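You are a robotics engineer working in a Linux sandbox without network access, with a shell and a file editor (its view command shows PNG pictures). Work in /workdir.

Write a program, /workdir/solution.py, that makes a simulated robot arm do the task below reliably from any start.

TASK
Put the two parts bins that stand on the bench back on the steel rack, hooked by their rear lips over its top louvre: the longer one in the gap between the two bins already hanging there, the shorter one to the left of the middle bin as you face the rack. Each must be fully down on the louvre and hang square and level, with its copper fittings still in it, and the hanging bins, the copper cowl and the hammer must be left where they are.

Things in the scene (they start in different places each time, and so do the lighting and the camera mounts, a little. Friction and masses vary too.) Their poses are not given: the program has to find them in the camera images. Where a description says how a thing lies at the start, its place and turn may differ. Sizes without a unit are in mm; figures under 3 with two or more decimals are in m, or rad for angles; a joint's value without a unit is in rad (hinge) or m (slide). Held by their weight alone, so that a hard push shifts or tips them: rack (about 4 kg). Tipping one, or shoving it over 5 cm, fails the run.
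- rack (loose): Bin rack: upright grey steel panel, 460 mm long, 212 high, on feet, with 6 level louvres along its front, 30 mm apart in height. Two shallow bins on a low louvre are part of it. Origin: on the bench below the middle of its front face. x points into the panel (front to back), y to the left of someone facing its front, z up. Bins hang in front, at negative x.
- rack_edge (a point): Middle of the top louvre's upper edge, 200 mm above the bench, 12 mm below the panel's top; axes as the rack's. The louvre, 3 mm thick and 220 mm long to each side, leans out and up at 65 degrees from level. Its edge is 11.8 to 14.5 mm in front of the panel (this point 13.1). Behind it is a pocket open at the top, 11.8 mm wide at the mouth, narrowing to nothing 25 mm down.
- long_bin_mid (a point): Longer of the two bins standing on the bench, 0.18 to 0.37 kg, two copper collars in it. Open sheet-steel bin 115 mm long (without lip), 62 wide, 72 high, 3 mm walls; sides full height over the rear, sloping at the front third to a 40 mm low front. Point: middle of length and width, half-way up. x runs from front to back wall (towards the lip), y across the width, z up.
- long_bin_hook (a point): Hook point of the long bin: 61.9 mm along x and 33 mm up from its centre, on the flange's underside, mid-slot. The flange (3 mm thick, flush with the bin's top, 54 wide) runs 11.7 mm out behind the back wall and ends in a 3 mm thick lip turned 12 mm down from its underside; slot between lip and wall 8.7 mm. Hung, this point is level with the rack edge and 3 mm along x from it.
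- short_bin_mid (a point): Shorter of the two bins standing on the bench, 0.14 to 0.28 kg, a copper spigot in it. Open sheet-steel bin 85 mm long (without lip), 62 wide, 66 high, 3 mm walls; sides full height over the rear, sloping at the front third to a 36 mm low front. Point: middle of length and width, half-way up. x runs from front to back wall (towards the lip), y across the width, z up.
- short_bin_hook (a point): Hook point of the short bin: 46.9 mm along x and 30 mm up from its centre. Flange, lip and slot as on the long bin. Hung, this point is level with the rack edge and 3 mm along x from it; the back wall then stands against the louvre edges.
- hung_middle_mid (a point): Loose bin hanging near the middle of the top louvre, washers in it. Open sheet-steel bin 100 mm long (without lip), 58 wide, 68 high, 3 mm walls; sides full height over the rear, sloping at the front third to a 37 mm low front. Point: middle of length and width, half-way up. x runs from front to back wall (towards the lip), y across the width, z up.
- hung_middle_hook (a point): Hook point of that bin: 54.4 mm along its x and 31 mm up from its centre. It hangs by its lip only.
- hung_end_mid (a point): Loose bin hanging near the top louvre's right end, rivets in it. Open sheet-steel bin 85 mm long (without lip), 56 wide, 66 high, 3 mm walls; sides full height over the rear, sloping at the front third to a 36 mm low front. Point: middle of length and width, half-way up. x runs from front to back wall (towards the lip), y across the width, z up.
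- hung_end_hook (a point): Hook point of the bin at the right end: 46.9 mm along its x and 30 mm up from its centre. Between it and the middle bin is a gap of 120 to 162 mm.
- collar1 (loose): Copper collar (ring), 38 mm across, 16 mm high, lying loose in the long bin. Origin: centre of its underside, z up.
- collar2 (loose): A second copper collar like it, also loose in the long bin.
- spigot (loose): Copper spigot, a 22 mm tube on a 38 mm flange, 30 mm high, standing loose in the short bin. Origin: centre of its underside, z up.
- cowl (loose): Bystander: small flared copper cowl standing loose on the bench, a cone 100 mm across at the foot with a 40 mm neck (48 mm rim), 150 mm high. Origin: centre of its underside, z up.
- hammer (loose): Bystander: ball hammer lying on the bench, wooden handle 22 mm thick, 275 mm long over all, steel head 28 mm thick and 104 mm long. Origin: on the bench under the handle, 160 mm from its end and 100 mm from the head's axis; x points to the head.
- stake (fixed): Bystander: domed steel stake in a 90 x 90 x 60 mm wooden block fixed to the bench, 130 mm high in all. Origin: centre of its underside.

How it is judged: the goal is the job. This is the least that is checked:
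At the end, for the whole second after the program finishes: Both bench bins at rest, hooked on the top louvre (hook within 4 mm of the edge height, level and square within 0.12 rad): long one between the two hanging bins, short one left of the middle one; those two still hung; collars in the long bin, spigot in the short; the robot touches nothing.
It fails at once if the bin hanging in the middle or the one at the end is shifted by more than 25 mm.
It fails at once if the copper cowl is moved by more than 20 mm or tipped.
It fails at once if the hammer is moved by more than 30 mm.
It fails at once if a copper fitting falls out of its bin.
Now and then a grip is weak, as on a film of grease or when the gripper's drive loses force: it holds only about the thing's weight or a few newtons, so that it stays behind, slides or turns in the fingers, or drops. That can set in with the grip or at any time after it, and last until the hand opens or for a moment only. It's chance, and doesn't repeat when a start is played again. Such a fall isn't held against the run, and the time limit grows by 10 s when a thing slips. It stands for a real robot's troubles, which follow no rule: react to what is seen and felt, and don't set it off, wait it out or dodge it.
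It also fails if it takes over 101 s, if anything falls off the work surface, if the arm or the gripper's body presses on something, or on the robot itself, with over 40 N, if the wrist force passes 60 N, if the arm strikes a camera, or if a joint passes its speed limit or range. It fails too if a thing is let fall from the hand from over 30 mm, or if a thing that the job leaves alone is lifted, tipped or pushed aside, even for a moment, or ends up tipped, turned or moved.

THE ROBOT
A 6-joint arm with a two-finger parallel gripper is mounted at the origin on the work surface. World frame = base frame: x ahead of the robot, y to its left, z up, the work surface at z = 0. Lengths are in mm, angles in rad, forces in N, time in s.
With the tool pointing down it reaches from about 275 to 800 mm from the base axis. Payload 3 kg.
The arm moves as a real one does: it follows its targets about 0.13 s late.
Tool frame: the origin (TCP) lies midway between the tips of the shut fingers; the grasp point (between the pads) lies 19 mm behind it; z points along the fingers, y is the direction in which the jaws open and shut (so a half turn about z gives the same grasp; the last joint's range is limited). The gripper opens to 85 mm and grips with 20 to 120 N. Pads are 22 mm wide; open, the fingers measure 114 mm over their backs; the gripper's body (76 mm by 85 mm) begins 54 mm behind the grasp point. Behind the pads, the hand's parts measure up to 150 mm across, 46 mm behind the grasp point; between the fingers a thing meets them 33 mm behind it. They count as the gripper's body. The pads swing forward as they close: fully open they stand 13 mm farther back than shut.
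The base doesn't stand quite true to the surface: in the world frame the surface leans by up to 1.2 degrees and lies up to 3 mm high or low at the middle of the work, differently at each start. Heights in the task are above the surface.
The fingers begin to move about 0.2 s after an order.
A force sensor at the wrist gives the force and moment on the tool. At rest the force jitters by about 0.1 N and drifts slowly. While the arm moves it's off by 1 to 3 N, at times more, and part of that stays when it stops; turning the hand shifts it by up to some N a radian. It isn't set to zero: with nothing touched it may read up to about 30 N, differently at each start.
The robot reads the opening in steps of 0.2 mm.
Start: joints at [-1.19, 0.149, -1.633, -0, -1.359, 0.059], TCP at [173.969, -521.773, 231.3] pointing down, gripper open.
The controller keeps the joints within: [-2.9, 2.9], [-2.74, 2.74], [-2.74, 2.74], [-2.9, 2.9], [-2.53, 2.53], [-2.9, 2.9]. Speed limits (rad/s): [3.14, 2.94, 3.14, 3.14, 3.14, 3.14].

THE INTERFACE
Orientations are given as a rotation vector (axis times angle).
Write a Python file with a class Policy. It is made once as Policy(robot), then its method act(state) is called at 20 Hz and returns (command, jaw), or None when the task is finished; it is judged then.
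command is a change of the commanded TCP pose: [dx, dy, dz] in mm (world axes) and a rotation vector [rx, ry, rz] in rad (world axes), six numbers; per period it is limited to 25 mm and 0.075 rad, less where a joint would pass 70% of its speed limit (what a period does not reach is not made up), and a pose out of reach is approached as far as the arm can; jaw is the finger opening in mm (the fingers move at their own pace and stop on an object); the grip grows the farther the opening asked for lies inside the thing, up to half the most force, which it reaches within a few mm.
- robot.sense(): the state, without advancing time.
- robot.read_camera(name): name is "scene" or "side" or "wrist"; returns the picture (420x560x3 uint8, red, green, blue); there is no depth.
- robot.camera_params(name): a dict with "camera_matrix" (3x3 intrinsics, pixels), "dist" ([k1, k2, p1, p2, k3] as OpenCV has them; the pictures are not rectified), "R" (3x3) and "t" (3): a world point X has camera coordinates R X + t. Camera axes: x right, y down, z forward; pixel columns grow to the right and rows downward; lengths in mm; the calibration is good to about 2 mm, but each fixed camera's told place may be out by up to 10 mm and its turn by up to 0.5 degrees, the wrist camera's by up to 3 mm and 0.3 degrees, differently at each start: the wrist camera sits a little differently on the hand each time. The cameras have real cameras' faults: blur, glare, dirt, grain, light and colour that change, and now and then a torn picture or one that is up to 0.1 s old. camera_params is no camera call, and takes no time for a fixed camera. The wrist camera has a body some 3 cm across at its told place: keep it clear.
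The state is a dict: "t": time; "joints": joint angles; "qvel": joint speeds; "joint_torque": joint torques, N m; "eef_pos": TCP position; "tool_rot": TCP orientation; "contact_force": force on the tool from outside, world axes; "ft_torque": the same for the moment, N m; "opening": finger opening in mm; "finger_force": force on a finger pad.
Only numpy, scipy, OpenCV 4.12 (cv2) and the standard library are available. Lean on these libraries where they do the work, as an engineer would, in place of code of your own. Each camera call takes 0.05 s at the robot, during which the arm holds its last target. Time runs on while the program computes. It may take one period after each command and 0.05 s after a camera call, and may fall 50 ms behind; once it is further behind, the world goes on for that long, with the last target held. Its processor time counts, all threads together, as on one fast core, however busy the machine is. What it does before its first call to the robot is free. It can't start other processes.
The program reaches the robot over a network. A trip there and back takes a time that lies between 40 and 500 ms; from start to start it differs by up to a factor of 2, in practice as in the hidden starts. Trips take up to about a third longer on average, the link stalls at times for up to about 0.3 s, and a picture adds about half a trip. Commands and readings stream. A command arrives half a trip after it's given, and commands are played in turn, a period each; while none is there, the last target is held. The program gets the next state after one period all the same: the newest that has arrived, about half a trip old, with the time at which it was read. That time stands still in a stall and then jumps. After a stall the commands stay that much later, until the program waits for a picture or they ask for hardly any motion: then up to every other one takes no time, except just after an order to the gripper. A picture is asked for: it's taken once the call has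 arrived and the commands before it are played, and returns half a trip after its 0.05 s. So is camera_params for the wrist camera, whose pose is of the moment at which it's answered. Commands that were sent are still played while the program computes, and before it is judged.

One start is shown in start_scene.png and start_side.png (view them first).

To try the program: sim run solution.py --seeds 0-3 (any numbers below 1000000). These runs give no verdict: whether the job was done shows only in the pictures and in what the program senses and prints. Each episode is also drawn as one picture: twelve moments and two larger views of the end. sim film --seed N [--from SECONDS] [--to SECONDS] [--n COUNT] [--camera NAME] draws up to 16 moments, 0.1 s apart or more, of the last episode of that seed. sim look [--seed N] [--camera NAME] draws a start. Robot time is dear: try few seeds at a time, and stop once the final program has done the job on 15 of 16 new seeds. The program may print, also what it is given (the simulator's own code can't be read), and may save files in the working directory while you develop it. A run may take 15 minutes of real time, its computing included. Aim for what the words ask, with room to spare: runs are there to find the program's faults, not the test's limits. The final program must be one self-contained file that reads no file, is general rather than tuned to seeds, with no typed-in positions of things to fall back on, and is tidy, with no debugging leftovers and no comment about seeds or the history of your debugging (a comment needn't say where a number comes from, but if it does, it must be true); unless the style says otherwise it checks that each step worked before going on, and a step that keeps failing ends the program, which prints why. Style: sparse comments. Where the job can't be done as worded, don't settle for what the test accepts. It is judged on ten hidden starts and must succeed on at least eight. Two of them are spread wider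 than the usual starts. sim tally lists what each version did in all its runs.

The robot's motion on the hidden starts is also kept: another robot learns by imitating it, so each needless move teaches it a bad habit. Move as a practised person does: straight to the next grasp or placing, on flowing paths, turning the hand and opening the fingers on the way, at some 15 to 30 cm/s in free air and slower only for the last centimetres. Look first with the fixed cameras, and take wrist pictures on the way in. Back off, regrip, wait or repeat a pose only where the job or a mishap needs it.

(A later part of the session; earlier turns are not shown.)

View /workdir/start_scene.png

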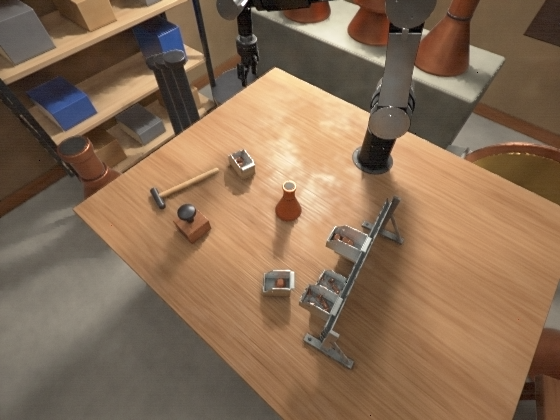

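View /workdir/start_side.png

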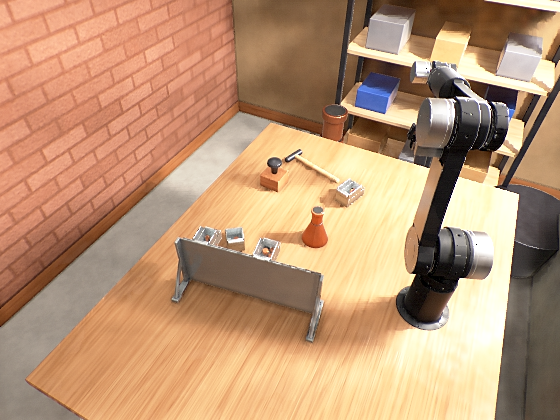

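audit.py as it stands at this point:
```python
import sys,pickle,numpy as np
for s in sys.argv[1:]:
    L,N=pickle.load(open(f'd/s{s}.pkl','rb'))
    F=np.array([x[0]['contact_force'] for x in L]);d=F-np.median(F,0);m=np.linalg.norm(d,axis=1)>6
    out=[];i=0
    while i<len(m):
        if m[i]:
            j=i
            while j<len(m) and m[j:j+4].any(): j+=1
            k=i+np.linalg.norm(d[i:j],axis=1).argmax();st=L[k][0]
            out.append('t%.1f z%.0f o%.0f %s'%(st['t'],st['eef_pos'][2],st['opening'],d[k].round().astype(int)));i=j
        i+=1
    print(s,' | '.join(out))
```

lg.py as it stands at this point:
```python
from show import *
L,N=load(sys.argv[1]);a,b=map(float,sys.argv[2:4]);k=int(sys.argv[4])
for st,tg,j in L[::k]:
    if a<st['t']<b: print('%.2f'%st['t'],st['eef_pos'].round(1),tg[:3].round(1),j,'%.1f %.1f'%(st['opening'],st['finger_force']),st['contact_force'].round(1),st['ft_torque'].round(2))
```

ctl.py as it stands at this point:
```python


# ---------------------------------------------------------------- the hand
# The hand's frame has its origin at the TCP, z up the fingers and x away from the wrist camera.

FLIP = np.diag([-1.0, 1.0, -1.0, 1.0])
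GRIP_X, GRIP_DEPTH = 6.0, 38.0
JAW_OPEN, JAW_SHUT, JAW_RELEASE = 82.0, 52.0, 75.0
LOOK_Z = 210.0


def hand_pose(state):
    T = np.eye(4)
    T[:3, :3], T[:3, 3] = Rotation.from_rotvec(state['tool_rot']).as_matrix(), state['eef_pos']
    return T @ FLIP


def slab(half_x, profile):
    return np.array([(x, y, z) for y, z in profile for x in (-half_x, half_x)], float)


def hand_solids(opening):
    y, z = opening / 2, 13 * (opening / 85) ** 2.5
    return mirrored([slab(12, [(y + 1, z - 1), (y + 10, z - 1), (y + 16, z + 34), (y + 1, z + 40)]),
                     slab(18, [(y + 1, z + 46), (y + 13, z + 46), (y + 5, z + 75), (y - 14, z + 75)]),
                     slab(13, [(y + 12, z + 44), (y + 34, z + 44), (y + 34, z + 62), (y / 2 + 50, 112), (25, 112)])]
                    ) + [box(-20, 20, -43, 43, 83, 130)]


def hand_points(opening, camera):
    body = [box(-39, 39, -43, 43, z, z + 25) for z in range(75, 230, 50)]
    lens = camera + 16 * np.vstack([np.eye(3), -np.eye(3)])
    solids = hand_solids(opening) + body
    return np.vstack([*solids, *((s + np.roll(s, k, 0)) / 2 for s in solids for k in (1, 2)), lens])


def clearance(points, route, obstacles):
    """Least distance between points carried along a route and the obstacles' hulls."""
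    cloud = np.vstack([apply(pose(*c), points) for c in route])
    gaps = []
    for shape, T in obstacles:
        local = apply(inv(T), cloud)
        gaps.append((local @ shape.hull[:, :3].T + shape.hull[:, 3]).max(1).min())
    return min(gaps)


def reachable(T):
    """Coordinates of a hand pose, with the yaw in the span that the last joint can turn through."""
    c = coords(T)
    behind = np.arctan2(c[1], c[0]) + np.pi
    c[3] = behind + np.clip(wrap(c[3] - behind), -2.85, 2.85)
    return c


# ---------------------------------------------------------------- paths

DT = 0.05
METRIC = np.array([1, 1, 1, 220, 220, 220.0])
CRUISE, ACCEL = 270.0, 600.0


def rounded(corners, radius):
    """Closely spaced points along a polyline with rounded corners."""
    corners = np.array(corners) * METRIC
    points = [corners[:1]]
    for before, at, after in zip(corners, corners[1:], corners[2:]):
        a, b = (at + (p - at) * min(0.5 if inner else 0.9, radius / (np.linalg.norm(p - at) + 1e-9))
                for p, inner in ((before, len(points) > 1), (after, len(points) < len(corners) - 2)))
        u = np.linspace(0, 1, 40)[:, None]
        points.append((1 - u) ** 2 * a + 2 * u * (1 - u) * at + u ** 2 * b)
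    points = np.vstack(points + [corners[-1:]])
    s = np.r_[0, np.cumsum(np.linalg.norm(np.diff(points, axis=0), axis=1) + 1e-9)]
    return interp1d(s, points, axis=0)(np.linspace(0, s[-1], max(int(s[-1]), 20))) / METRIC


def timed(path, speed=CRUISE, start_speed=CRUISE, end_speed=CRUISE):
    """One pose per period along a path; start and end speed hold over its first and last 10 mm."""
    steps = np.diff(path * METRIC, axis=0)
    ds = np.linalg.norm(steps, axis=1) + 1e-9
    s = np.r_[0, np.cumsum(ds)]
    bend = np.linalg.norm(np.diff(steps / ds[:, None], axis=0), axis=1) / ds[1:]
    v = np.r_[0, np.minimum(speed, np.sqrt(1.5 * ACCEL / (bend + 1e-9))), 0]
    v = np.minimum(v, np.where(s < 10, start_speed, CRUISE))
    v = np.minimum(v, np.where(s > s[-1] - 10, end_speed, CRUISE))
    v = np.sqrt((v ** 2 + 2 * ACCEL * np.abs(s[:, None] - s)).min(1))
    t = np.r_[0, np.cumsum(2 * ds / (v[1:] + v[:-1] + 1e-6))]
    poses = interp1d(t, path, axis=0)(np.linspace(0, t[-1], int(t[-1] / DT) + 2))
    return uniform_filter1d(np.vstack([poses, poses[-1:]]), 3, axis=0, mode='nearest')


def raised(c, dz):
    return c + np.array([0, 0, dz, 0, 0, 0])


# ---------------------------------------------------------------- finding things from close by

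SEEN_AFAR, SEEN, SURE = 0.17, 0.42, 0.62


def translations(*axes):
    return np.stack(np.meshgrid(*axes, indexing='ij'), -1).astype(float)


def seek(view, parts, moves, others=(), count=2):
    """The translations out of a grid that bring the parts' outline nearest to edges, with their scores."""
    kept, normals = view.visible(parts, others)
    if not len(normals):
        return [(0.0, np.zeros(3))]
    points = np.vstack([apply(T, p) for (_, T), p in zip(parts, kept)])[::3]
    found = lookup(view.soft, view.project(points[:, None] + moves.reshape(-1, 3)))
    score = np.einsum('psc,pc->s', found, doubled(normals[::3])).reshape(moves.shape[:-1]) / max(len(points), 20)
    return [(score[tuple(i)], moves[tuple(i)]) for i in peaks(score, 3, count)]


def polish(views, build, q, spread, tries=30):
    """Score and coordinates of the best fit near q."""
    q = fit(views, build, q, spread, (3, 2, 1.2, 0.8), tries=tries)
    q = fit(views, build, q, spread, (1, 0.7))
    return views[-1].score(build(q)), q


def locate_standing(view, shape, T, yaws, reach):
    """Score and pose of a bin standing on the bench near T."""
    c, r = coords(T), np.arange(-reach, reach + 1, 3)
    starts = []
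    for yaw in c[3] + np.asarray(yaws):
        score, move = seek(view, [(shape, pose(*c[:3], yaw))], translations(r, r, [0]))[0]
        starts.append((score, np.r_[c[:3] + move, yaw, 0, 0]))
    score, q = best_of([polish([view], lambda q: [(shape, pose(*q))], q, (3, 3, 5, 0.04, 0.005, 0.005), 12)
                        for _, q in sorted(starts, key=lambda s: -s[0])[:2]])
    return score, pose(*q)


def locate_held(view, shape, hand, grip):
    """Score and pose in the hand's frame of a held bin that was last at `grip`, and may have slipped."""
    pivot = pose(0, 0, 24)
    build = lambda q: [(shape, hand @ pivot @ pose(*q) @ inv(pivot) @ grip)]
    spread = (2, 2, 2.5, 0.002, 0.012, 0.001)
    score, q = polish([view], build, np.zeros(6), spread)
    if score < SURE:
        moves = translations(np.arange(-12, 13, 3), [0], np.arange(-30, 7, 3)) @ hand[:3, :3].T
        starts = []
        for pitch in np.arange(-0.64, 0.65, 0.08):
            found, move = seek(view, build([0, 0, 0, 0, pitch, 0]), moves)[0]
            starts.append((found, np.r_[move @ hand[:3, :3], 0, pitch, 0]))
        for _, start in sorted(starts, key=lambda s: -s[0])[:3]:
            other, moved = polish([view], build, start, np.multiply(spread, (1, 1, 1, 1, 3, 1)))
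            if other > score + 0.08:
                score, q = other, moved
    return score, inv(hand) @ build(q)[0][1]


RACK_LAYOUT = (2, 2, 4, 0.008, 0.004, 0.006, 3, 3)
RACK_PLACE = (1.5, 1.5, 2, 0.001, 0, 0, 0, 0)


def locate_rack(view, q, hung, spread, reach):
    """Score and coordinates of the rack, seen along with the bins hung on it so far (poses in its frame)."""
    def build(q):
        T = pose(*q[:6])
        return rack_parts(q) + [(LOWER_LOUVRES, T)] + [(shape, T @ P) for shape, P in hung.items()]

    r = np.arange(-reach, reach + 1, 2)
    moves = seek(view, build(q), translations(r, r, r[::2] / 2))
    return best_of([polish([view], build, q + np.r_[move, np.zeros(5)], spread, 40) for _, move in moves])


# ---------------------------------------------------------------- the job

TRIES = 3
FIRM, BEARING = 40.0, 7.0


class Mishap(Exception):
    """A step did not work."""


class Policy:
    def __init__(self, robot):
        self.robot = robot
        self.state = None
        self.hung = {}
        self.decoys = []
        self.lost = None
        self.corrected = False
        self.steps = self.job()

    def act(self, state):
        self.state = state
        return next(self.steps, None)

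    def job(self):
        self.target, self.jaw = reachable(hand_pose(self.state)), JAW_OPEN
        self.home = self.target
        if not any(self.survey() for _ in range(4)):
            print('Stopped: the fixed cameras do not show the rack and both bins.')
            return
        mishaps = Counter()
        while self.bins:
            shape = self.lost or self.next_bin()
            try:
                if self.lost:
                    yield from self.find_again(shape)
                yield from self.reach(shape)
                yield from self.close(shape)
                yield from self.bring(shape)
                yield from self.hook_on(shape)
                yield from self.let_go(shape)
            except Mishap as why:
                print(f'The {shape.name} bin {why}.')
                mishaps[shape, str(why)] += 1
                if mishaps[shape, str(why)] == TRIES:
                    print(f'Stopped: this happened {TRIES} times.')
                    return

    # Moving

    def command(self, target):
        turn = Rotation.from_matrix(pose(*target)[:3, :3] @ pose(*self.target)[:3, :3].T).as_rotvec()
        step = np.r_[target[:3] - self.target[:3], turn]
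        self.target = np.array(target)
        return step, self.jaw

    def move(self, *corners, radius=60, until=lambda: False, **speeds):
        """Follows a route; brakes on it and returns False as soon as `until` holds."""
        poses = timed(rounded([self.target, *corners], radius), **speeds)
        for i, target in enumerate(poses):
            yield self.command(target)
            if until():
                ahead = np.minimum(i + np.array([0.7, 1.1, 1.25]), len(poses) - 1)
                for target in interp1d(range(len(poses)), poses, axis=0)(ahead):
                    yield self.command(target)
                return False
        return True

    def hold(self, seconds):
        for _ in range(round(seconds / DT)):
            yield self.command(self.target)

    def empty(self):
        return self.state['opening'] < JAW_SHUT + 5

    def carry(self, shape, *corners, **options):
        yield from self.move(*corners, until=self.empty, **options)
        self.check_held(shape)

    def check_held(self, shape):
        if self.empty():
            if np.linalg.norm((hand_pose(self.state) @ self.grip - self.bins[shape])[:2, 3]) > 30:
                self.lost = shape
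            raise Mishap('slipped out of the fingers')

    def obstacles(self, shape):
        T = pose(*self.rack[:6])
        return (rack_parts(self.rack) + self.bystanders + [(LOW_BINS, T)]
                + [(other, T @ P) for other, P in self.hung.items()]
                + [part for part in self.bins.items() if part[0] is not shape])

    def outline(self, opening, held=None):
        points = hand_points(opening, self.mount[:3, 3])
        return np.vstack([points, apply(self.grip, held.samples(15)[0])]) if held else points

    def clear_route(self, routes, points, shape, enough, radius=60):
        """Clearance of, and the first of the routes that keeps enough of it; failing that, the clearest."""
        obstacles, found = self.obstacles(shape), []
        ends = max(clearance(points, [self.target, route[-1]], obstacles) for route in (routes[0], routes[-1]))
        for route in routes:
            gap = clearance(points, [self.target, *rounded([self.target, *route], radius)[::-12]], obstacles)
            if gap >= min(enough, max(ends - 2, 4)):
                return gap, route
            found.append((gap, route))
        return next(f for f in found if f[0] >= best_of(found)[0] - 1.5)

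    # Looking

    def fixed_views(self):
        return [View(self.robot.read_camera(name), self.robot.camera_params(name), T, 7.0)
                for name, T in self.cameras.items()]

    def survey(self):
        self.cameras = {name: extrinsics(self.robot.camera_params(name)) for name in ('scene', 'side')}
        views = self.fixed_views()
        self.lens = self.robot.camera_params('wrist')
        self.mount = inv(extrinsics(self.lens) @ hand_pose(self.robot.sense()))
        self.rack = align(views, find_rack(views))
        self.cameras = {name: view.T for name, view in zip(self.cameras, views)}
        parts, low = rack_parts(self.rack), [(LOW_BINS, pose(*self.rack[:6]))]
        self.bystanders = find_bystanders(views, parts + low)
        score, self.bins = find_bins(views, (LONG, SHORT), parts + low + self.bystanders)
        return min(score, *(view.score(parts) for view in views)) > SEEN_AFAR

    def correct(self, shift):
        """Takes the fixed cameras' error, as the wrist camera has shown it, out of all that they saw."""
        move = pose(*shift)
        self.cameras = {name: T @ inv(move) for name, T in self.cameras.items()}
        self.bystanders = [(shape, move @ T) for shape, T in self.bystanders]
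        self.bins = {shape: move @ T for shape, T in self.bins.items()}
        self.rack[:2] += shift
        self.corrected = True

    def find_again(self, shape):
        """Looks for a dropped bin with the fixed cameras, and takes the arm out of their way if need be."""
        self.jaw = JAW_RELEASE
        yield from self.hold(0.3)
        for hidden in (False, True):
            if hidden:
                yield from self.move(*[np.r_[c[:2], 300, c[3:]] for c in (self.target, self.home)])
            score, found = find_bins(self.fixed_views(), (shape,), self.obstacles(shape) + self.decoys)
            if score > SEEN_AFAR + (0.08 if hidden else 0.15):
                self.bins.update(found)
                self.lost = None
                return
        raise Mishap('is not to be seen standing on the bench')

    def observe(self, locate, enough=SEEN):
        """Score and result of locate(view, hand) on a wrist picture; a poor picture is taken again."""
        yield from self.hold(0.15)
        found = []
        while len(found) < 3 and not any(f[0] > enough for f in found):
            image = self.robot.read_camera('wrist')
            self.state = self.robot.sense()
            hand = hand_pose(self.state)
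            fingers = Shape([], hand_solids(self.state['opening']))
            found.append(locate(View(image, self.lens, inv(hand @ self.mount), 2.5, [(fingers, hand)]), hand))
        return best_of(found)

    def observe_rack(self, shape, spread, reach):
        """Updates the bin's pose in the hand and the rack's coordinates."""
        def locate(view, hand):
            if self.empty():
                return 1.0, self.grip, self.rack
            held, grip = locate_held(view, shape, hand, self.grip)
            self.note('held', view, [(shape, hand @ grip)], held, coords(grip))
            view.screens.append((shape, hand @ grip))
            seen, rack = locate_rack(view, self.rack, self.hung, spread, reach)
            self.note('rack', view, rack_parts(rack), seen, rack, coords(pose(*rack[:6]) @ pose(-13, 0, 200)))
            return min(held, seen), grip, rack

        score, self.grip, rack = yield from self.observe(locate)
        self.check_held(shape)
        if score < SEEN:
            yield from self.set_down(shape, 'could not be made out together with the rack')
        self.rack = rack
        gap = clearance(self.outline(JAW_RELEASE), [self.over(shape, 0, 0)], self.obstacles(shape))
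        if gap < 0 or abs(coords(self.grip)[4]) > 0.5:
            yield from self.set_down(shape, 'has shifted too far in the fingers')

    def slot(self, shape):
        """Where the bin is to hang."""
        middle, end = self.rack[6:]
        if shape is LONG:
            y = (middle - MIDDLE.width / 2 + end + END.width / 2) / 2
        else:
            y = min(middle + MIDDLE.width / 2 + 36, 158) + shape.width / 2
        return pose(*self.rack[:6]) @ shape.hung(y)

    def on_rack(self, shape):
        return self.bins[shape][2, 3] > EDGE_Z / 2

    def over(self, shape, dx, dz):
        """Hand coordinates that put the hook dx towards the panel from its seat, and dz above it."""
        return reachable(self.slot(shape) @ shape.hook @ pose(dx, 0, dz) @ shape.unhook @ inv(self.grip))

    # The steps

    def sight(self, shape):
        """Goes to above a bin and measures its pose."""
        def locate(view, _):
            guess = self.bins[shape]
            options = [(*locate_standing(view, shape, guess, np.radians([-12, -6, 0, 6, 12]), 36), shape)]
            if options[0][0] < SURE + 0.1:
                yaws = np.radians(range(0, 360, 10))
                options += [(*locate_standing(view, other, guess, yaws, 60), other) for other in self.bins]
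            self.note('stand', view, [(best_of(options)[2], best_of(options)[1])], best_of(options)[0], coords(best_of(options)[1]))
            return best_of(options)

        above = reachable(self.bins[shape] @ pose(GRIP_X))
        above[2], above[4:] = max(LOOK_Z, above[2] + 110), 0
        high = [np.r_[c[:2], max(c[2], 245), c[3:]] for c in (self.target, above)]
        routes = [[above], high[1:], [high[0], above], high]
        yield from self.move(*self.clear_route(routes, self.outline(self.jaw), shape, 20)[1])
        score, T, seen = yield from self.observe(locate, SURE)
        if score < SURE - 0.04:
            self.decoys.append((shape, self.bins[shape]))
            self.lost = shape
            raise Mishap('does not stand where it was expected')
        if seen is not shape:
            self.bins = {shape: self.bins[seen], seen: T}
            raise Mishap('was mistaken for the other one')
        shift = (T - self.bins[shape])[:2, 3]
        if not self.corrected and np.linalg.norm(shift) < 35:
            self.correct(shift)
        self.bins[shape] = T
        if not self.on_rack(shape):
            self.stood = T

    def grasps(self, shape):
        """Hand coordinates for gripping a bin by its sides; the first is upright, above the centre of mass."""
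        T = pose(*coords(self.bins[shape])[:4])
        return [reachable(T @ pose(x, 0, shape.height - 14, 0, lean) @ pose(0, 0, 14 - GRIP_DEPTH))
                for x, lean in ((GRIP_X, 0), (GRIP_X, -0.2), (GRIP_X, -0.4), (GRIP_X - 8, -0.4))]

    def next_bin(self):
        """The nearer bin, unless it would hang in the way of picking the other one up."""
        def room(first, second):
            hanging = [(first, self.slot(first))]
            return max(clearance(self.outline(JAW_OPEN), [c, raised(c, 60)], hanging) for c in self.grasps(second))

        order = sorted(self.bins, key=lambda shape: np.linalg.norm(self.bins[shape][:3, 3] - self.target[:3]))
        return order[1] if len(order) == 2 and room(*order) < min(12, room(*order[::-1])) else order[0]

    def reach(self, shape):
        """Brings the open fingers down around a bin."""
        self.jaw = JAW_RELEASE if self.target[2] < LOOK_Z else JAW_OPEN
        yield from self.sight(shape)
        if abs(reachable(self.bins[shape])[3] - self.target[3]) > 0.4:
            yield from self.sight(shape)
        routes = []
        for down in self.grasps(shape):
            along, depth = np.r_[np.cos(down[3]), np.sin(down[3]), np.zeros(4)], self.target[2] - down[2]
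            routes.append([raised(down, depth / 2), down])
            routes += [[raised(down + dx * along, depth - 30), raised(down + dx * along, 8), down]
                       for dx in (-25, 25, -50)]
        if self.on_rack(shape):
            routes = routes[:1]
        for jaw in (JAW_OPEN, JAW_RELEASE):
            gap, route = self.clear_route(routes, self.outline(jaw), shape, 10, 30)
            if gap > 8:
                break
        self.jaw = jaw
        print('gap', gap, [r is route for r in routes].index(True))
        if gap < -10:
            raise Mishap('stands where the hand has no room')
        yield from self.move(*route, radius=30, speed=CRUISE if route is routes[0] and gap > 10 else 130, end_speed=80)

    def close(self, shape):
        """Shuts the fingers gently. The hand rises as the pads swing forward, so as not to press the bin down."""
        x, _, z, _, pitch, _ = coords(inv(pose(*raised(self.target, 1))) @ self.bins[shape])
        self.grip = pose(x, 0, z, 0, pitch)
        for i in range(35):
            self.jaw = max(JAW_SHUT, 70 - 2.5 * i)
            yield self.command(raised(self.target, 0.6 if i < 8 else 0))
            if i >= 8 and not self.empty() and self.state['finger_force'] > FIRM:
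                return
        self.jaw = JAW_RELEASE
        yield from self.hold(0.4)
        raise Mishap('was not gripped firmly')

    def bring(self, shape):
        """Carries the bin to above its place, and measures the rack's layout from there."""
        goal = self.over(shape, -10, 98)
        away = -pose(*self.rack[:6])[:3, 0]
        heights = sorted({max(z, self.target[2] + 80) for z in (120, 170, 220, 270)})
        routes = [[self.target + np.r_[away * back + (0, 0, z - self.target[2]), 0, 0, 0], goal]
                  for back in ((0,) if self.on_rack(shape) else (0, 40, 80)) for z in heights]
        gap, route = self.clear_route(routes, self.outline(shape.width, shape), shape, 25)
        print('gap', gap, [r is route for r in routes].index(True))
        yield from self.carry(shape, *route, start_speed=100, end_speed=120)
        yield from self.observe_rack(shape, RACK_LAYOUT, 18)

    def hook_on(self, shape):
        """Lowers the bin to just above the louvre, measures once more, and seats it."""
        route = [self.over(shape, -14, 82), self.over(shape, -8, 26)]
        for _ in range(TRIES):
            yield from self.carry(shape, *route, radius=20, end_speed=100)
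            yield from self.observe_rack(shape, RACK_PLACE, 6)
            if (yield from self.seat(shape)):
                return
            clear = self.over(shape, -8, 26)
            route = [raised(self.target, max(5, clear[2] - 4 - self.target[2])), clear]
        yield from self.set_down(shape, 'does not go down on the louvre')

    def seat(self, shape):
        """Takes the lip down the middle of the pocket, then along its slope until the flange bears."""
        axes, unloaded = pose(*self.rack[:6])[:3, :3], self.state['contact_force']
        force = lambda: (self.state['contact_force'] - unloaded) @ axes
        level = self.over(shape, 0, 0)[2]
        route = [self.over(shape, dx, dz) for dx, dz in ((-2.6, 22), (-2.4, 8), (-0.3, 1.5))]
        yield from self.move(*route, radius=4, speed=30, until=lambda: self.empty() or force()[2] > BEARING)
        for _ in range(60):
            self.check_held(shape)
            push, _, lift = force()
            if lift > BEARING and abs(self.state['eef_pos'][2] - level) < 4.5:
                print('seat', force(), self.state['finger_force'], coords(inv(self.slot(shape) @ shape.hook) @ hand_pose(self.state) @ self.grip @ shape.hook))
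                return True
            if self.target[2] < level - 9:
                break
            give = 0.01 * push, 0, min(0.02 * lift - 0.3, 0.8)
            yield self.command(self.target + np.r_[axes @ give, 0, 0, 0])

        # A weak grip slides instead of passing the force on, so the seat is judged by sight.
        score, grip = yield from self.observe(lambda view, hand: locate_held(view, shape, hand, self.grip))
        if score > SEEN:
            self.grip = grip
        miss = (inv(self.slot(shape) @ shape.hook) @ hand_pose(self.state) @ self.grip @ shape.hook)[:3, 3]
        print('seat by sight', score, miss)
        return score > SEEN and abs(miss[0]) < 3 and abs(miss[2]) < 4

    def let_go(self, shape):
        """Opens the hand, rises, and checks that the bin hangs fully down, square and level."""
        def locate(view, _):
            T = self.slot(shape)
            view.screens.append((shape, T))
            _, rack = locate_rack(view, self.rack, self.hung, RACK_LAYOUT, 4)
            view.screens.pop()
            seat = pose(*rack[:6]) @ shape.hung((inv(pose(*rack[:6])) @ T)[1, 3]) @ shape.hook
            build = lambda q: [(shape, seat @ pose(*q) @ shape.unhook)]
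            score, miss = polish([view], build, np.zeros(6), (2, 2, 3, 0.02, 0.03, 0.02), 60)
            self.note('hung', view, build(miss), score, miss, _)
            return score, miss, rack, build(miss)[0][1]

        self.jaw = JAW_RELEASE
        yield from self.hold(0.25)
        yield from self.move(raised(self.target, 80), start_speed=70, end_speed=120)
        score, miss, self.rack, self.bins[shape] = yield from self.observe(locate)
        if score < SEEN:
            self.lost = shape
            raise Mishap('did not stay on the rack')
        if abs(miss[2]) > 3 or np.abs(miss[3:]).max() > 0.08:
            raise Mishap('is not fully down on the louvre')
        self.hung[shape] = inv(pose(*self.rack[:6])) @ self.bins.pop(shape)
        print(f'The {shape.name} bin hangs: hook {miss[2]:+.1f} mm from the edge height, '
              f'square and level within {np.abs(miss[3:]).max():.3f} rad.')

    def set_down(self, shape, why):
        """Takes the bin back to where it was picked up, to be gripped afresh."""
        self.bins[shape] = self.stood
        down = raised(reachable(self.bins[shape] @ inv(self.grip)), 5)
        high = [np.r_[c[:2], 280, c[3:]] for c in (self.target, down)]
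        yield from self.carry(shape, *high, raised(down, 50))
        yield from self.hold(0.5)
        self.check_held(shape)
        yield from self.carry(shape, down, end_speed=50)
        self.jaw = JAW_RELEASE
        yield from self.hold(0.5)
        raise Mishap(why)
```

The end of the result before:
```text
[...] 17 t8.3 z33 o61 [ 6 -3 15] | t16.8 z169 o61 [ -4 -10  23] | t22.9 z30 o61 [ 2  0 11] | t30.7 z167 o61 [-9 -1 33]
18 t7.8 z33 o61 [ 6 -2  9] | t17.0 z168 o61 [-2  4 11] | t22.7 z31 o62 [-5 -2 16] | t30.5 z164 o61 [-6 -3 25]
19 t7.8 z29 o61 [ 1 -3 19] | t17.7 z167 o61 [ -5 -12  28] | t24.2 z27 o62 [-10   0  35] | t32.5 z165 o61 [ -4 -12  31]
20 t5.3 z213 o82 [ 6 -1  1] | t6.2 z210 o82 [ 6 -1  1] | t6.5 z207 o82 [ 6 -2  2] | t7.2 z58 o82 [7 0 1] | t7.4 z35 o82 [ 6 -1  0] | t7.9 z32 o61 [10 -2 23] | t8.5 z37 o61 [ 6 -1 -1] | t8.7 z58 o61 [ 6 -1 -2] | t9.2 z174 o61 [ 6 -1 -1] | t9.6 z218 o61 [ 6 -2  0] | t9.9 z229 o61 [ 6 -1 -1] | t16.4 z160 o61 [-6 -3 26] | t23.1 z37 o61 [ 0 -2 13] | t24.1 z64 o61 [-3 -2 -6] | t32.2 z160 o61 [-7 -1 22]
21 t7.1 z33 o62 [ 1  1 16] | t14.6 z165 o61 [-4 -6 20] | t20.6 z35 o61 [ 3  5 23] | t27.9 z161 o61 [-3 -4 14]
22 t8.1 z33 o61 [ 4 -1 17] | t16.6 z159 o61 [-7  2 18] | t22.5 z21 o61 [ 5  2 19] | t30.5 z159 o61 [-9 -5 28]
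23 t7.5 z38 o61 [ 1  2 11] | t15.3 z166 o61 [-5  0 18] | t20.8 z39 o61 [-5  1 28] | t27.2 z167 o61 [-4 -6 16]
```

```bash
cd /workdir; python3 - <<'E'
s=open('ctl.py').read()
def rep(a,b):
    global s
    assert s.count(a)==1,(a,s.count(a)); s=s.replace(a,b)
rep("(-0.3, 1.5))]","(-0.3, 0.7))]")
rep("""        for _ in range(60):
            self.check_held(shape)
            push, _, lift = force()
""","""        stamp = None
        for _ in range(70):
            self.check_held(shape)
            fresh, stamp = self.state['t'] != stamp, self.state['t']
            push, _, lift = force()
""")
rep("""            give = 0.01 * push, 0, min(0.02 * lift - 0.3, 0.8)
            yield self.command(self.target + np.r_[axes @ give, 0, 0, 0])""","""            give = 0.01 * push, 0, min(0.016 * lift - 0.22, 0.8)
            yield self.command(self.target + np.r_[fresh * (axes @ give), 0, 0, 0])""")
open('ctl.py','w').write(s)
E
cat > inj.py <<'E'

_Q=Policy
class Policy(_Q):
    done=set()
    def once(s,k):
        if k in s.done: return False
        s.done=s.done|{k};return True
    def survey(s):
        r=_Q.survey(s)
        s.bins={LONG:s.bins[SHORT]@pose(0,0,0,np.pi),SHORT:s.bins[LONG]@pose(0,0,0,np.pi*.9)}
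        return r
    def bring(s,shape):
        if s.hung and s.once('drop'):
            yield from s.move(raised(s.target,22)+np.r_[25,-25,0,.5,0,0])
            s.jaw=75; yield from s.hold(.5); yield from s.move(raised(s.target,200)); s.lost=shape; raise Mishap('TEST drop')
        yield from _Q.bring(s,shape)
    def seat(s,shape):
        global BEARING
        BEARING=99 if s.hung else 7
        return (yield from _Q.seat(s,shape))
E
bash runi.sh 24-25 | grep -v "held\|rack \|/workdir/d\|printed" | cut -c1-150; python3 audit.py 24 25; python3 lg.py 13 25 26.9 1 | cut -c1-90
```

```text
seed 24: ran (54.79 s, 6.15 s of it while the program computed)
  peaks (forces smoothed over 0.04 s; joint_speed as a share of its limit): {'wrist_N': 17.04, 'joint_speed': 0.42}
    6.6 stand 0.7972563201752073 [ 446.442 -259.664   -5.542    1.125   -0.019   -0.001]
    The long bin was mistaken for the other one.
    11.2 stand 0.7606708190769477 [ 444.941 -265.982   -5.604    1.114   -0.009   -0.007]
    gap 25.396204007710764 0
    gap 24.99783255488063 1
    seat [5.572 1.085 7.764] 66.23634765855968 [-0.141 -0.251 -0.223  0.     0.001 -0.001]
    22.1 hung 0.6507678778042721 [-0.154  0.301  0.448  0.001  0.008 -0.001] 0.6514432536416743
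    The short bin hangs: hook +0.4 mm from the edge height, square and level within 0.008 rad.
    26.1 stand 0.8204888246038855 [ 529.982 -156.013   -6.342    2.153   -0.007   -0.01 ]
    30.1 stand 0.819446246600903 [ 535.22  -154.338   -1.243    2.151   -0.      -0.024]
    gap 53.07617471561289 0
    The long bin TEST drop.
    38.2 stand 0.7123469801459485 [ 565.351 -169.127   -5.042    2.617   -0.002   -0.02 ]
    gap 73.40230485864025 0
    gap 26.94206759596537 3
    seat by sight 0.688100764182398 [-0.096 -0.386 -0.105]
    53.2 hung 0.6843370699290133 [-0.146  1.061  0.997 -0.003  0.007 -0.015] 0.5525135056087019
    The long bin hangs: hook +1.0 mm from the edge height, square and level within 0.015 rad.
seed 25: stopped at 16.02 s: the arm or the gripper's body pressed on something with over 40 N (gripper body on long_bin_c4) (16.02 s, 2.52 s of it wh
  peaks (forces smoothed over 0.04 s; joint_speed as a share of its limit): {'wrist_N': 49.12, 'joint_speed': 0.42}
    6.8 stand 0.7769029380380325 [ 549.805 -346.52     8.562   -1.141   -0.001    0.001]
    gap 160.68600369560465 0
    gap 32.56107745560928 1
seed 24 drawn, picture: /workdir/pics/film_54_24.png
seed 25 drawn, picture: /workdir/pics/film_54_25.png
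2 run
24 t13.3 z24 o61 [ 7 -1  7] | t20.7 z166 o61 [-6  3 15] | t32.2 z35 o61 [ 2 -1 10] | t40.8 z30 o62 [-4  1 18] | t51.7 z165 o61 [-4  0 14]
25.38 [620.3 263.  266.5] [620.7 262.9 264.8] 52.0 61.1 65.8 [-1.3 10.4 -1. ] [ 0.05  0.01
25.43 [620.3 263.  266.5] [621.4 262.7 262.9] 52.0 61.1 65.8 [-1.  10.3 -1. ] [ 0.06  0.02
25.49 [620.3 263.  266.5] [622.3 262.3 259.8] 52.0 61.1 65.8 [-1.  10.5 -1.3] [ 0.05  0.03
25.54 [620.3 263.1 266.5] [623.3 262.  255.3] 52.0 61.1 65.8 [-1.  10.7 -1.1] [ 0.04  0.01
25.58 [620.3 263.1 266.5] [624.4 261.8 249.4] 52.0 61.1 65.8 [-1.3 10.4 -1.2] [ 0.06  0.02
25.65 [620.3 263.1 266.5] [625.1 261.9 242.1] 52.0 61.1 65.8 [-0.8 10.2 -1. ] [ 0.08  0.04
25.70 [620.3 263.1 266.4] [625.4 262.5 233.6] 52.0 61.1 65.8 [-0.9 10.4 -1. ] [ 0.04  0.01
25.73 [620.3 263.1 266.4] [625.4 263.4 224.8] 52.0 61.1 65.8 [-0.9 10.6 -0.8] [ 0.06 -0.01
25.77 [620.3 263.1 266. ] [625.1 264.4 216.5] 52.0 61.1 65.8 [-1.  10.5 -0.6] [ 0.07  0.01
25.84 [620.2 263.2 264.5] [624.8 265.2 209.4] 52.0 61.1 65.8 [-1.1 10.8 -0.5] [ 0.06  0.01
25.88 [620.1 263.3 262.9] [624.5 265.9 203.6] 52.0 61.1 65.8 [-1.  11.1 -0.3] [ 0.08  0.02
25.93 [620.7 263.7 260.3] [624.3 266.5 199.1] 52.0 61.1 65.8 [-1.6 10.2 -0.5] [ 0.04  0.07
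25.98 [622.6 264.8 257. ] [624.2 266.8 195.9] 52.0 61.1 65.8 [-1.  11.  -0.6] [ 0.06  0.05
26.03 [624.8 266.  252.6] [624.1 267.1 193.9] 52.0 61.1 65.8 [-0.7 10.9 -0.9] [ 0.11 -0.04
26.10 [626.  266.1 243.9] [624.1 267.2 193. ] 52.0 61.1 64.7 [-1.1 10.7 -0.4] [ 0.1  -0.1 
26.13 [626.  265.9 238.3] [624.1 267.2 192.7] 52.0 61.4 51.9 [-1.3 10.6 -1.5] [ 0.07 -0.  
26.18 [625.8 265.7 229.1] [624.1 267.2 192.7] 52.0 61.6 30.4 [-1.  10.5  0. ] [ 0.09  0.01
26.24 [625.2 265.6 218.5] [624.1 267.2 192.7] 52.0 61.0 72.8 [-0.1 10.6 -2.2] [ 0.14 -0.01
26.27 [624.9 265.4 213.1] [624.1 267.2 192.7] 52.0 61.0 72.8 [-0.5 10.  -1.9] [ 0.09 -0.03
26.32 [624.5 265.3 206.4] [624.  267.4 192.7] 52.0 61.0 72.8 [-0.6 10.8 -1.4] [ 0.07  0.01
26.89 [625.  265.5 193.5] [623.9 267.9 192.8] 52.0 61.0 72.9 [-1.2 10.7 -0.7] [ 0.07  0.01
26.89 [625.  265.5 193.5] [623.7 268.7 192.9] 52.0 61.0 72.9 [-1.2 10.7 -0.7] [ 0.07  0.01
Traceback (most recent call last):
  File "/workdir/audit.py", line 3, in <module>
    L,N=pickle.load(open(f'd/s{s}.pkl','rb'))
                    ~~~~^^^^^^^^^^^^^^^^^^^^
FileNotFoundError: [Errno 2] No such file or directory: 'd/s25.pkl'
```

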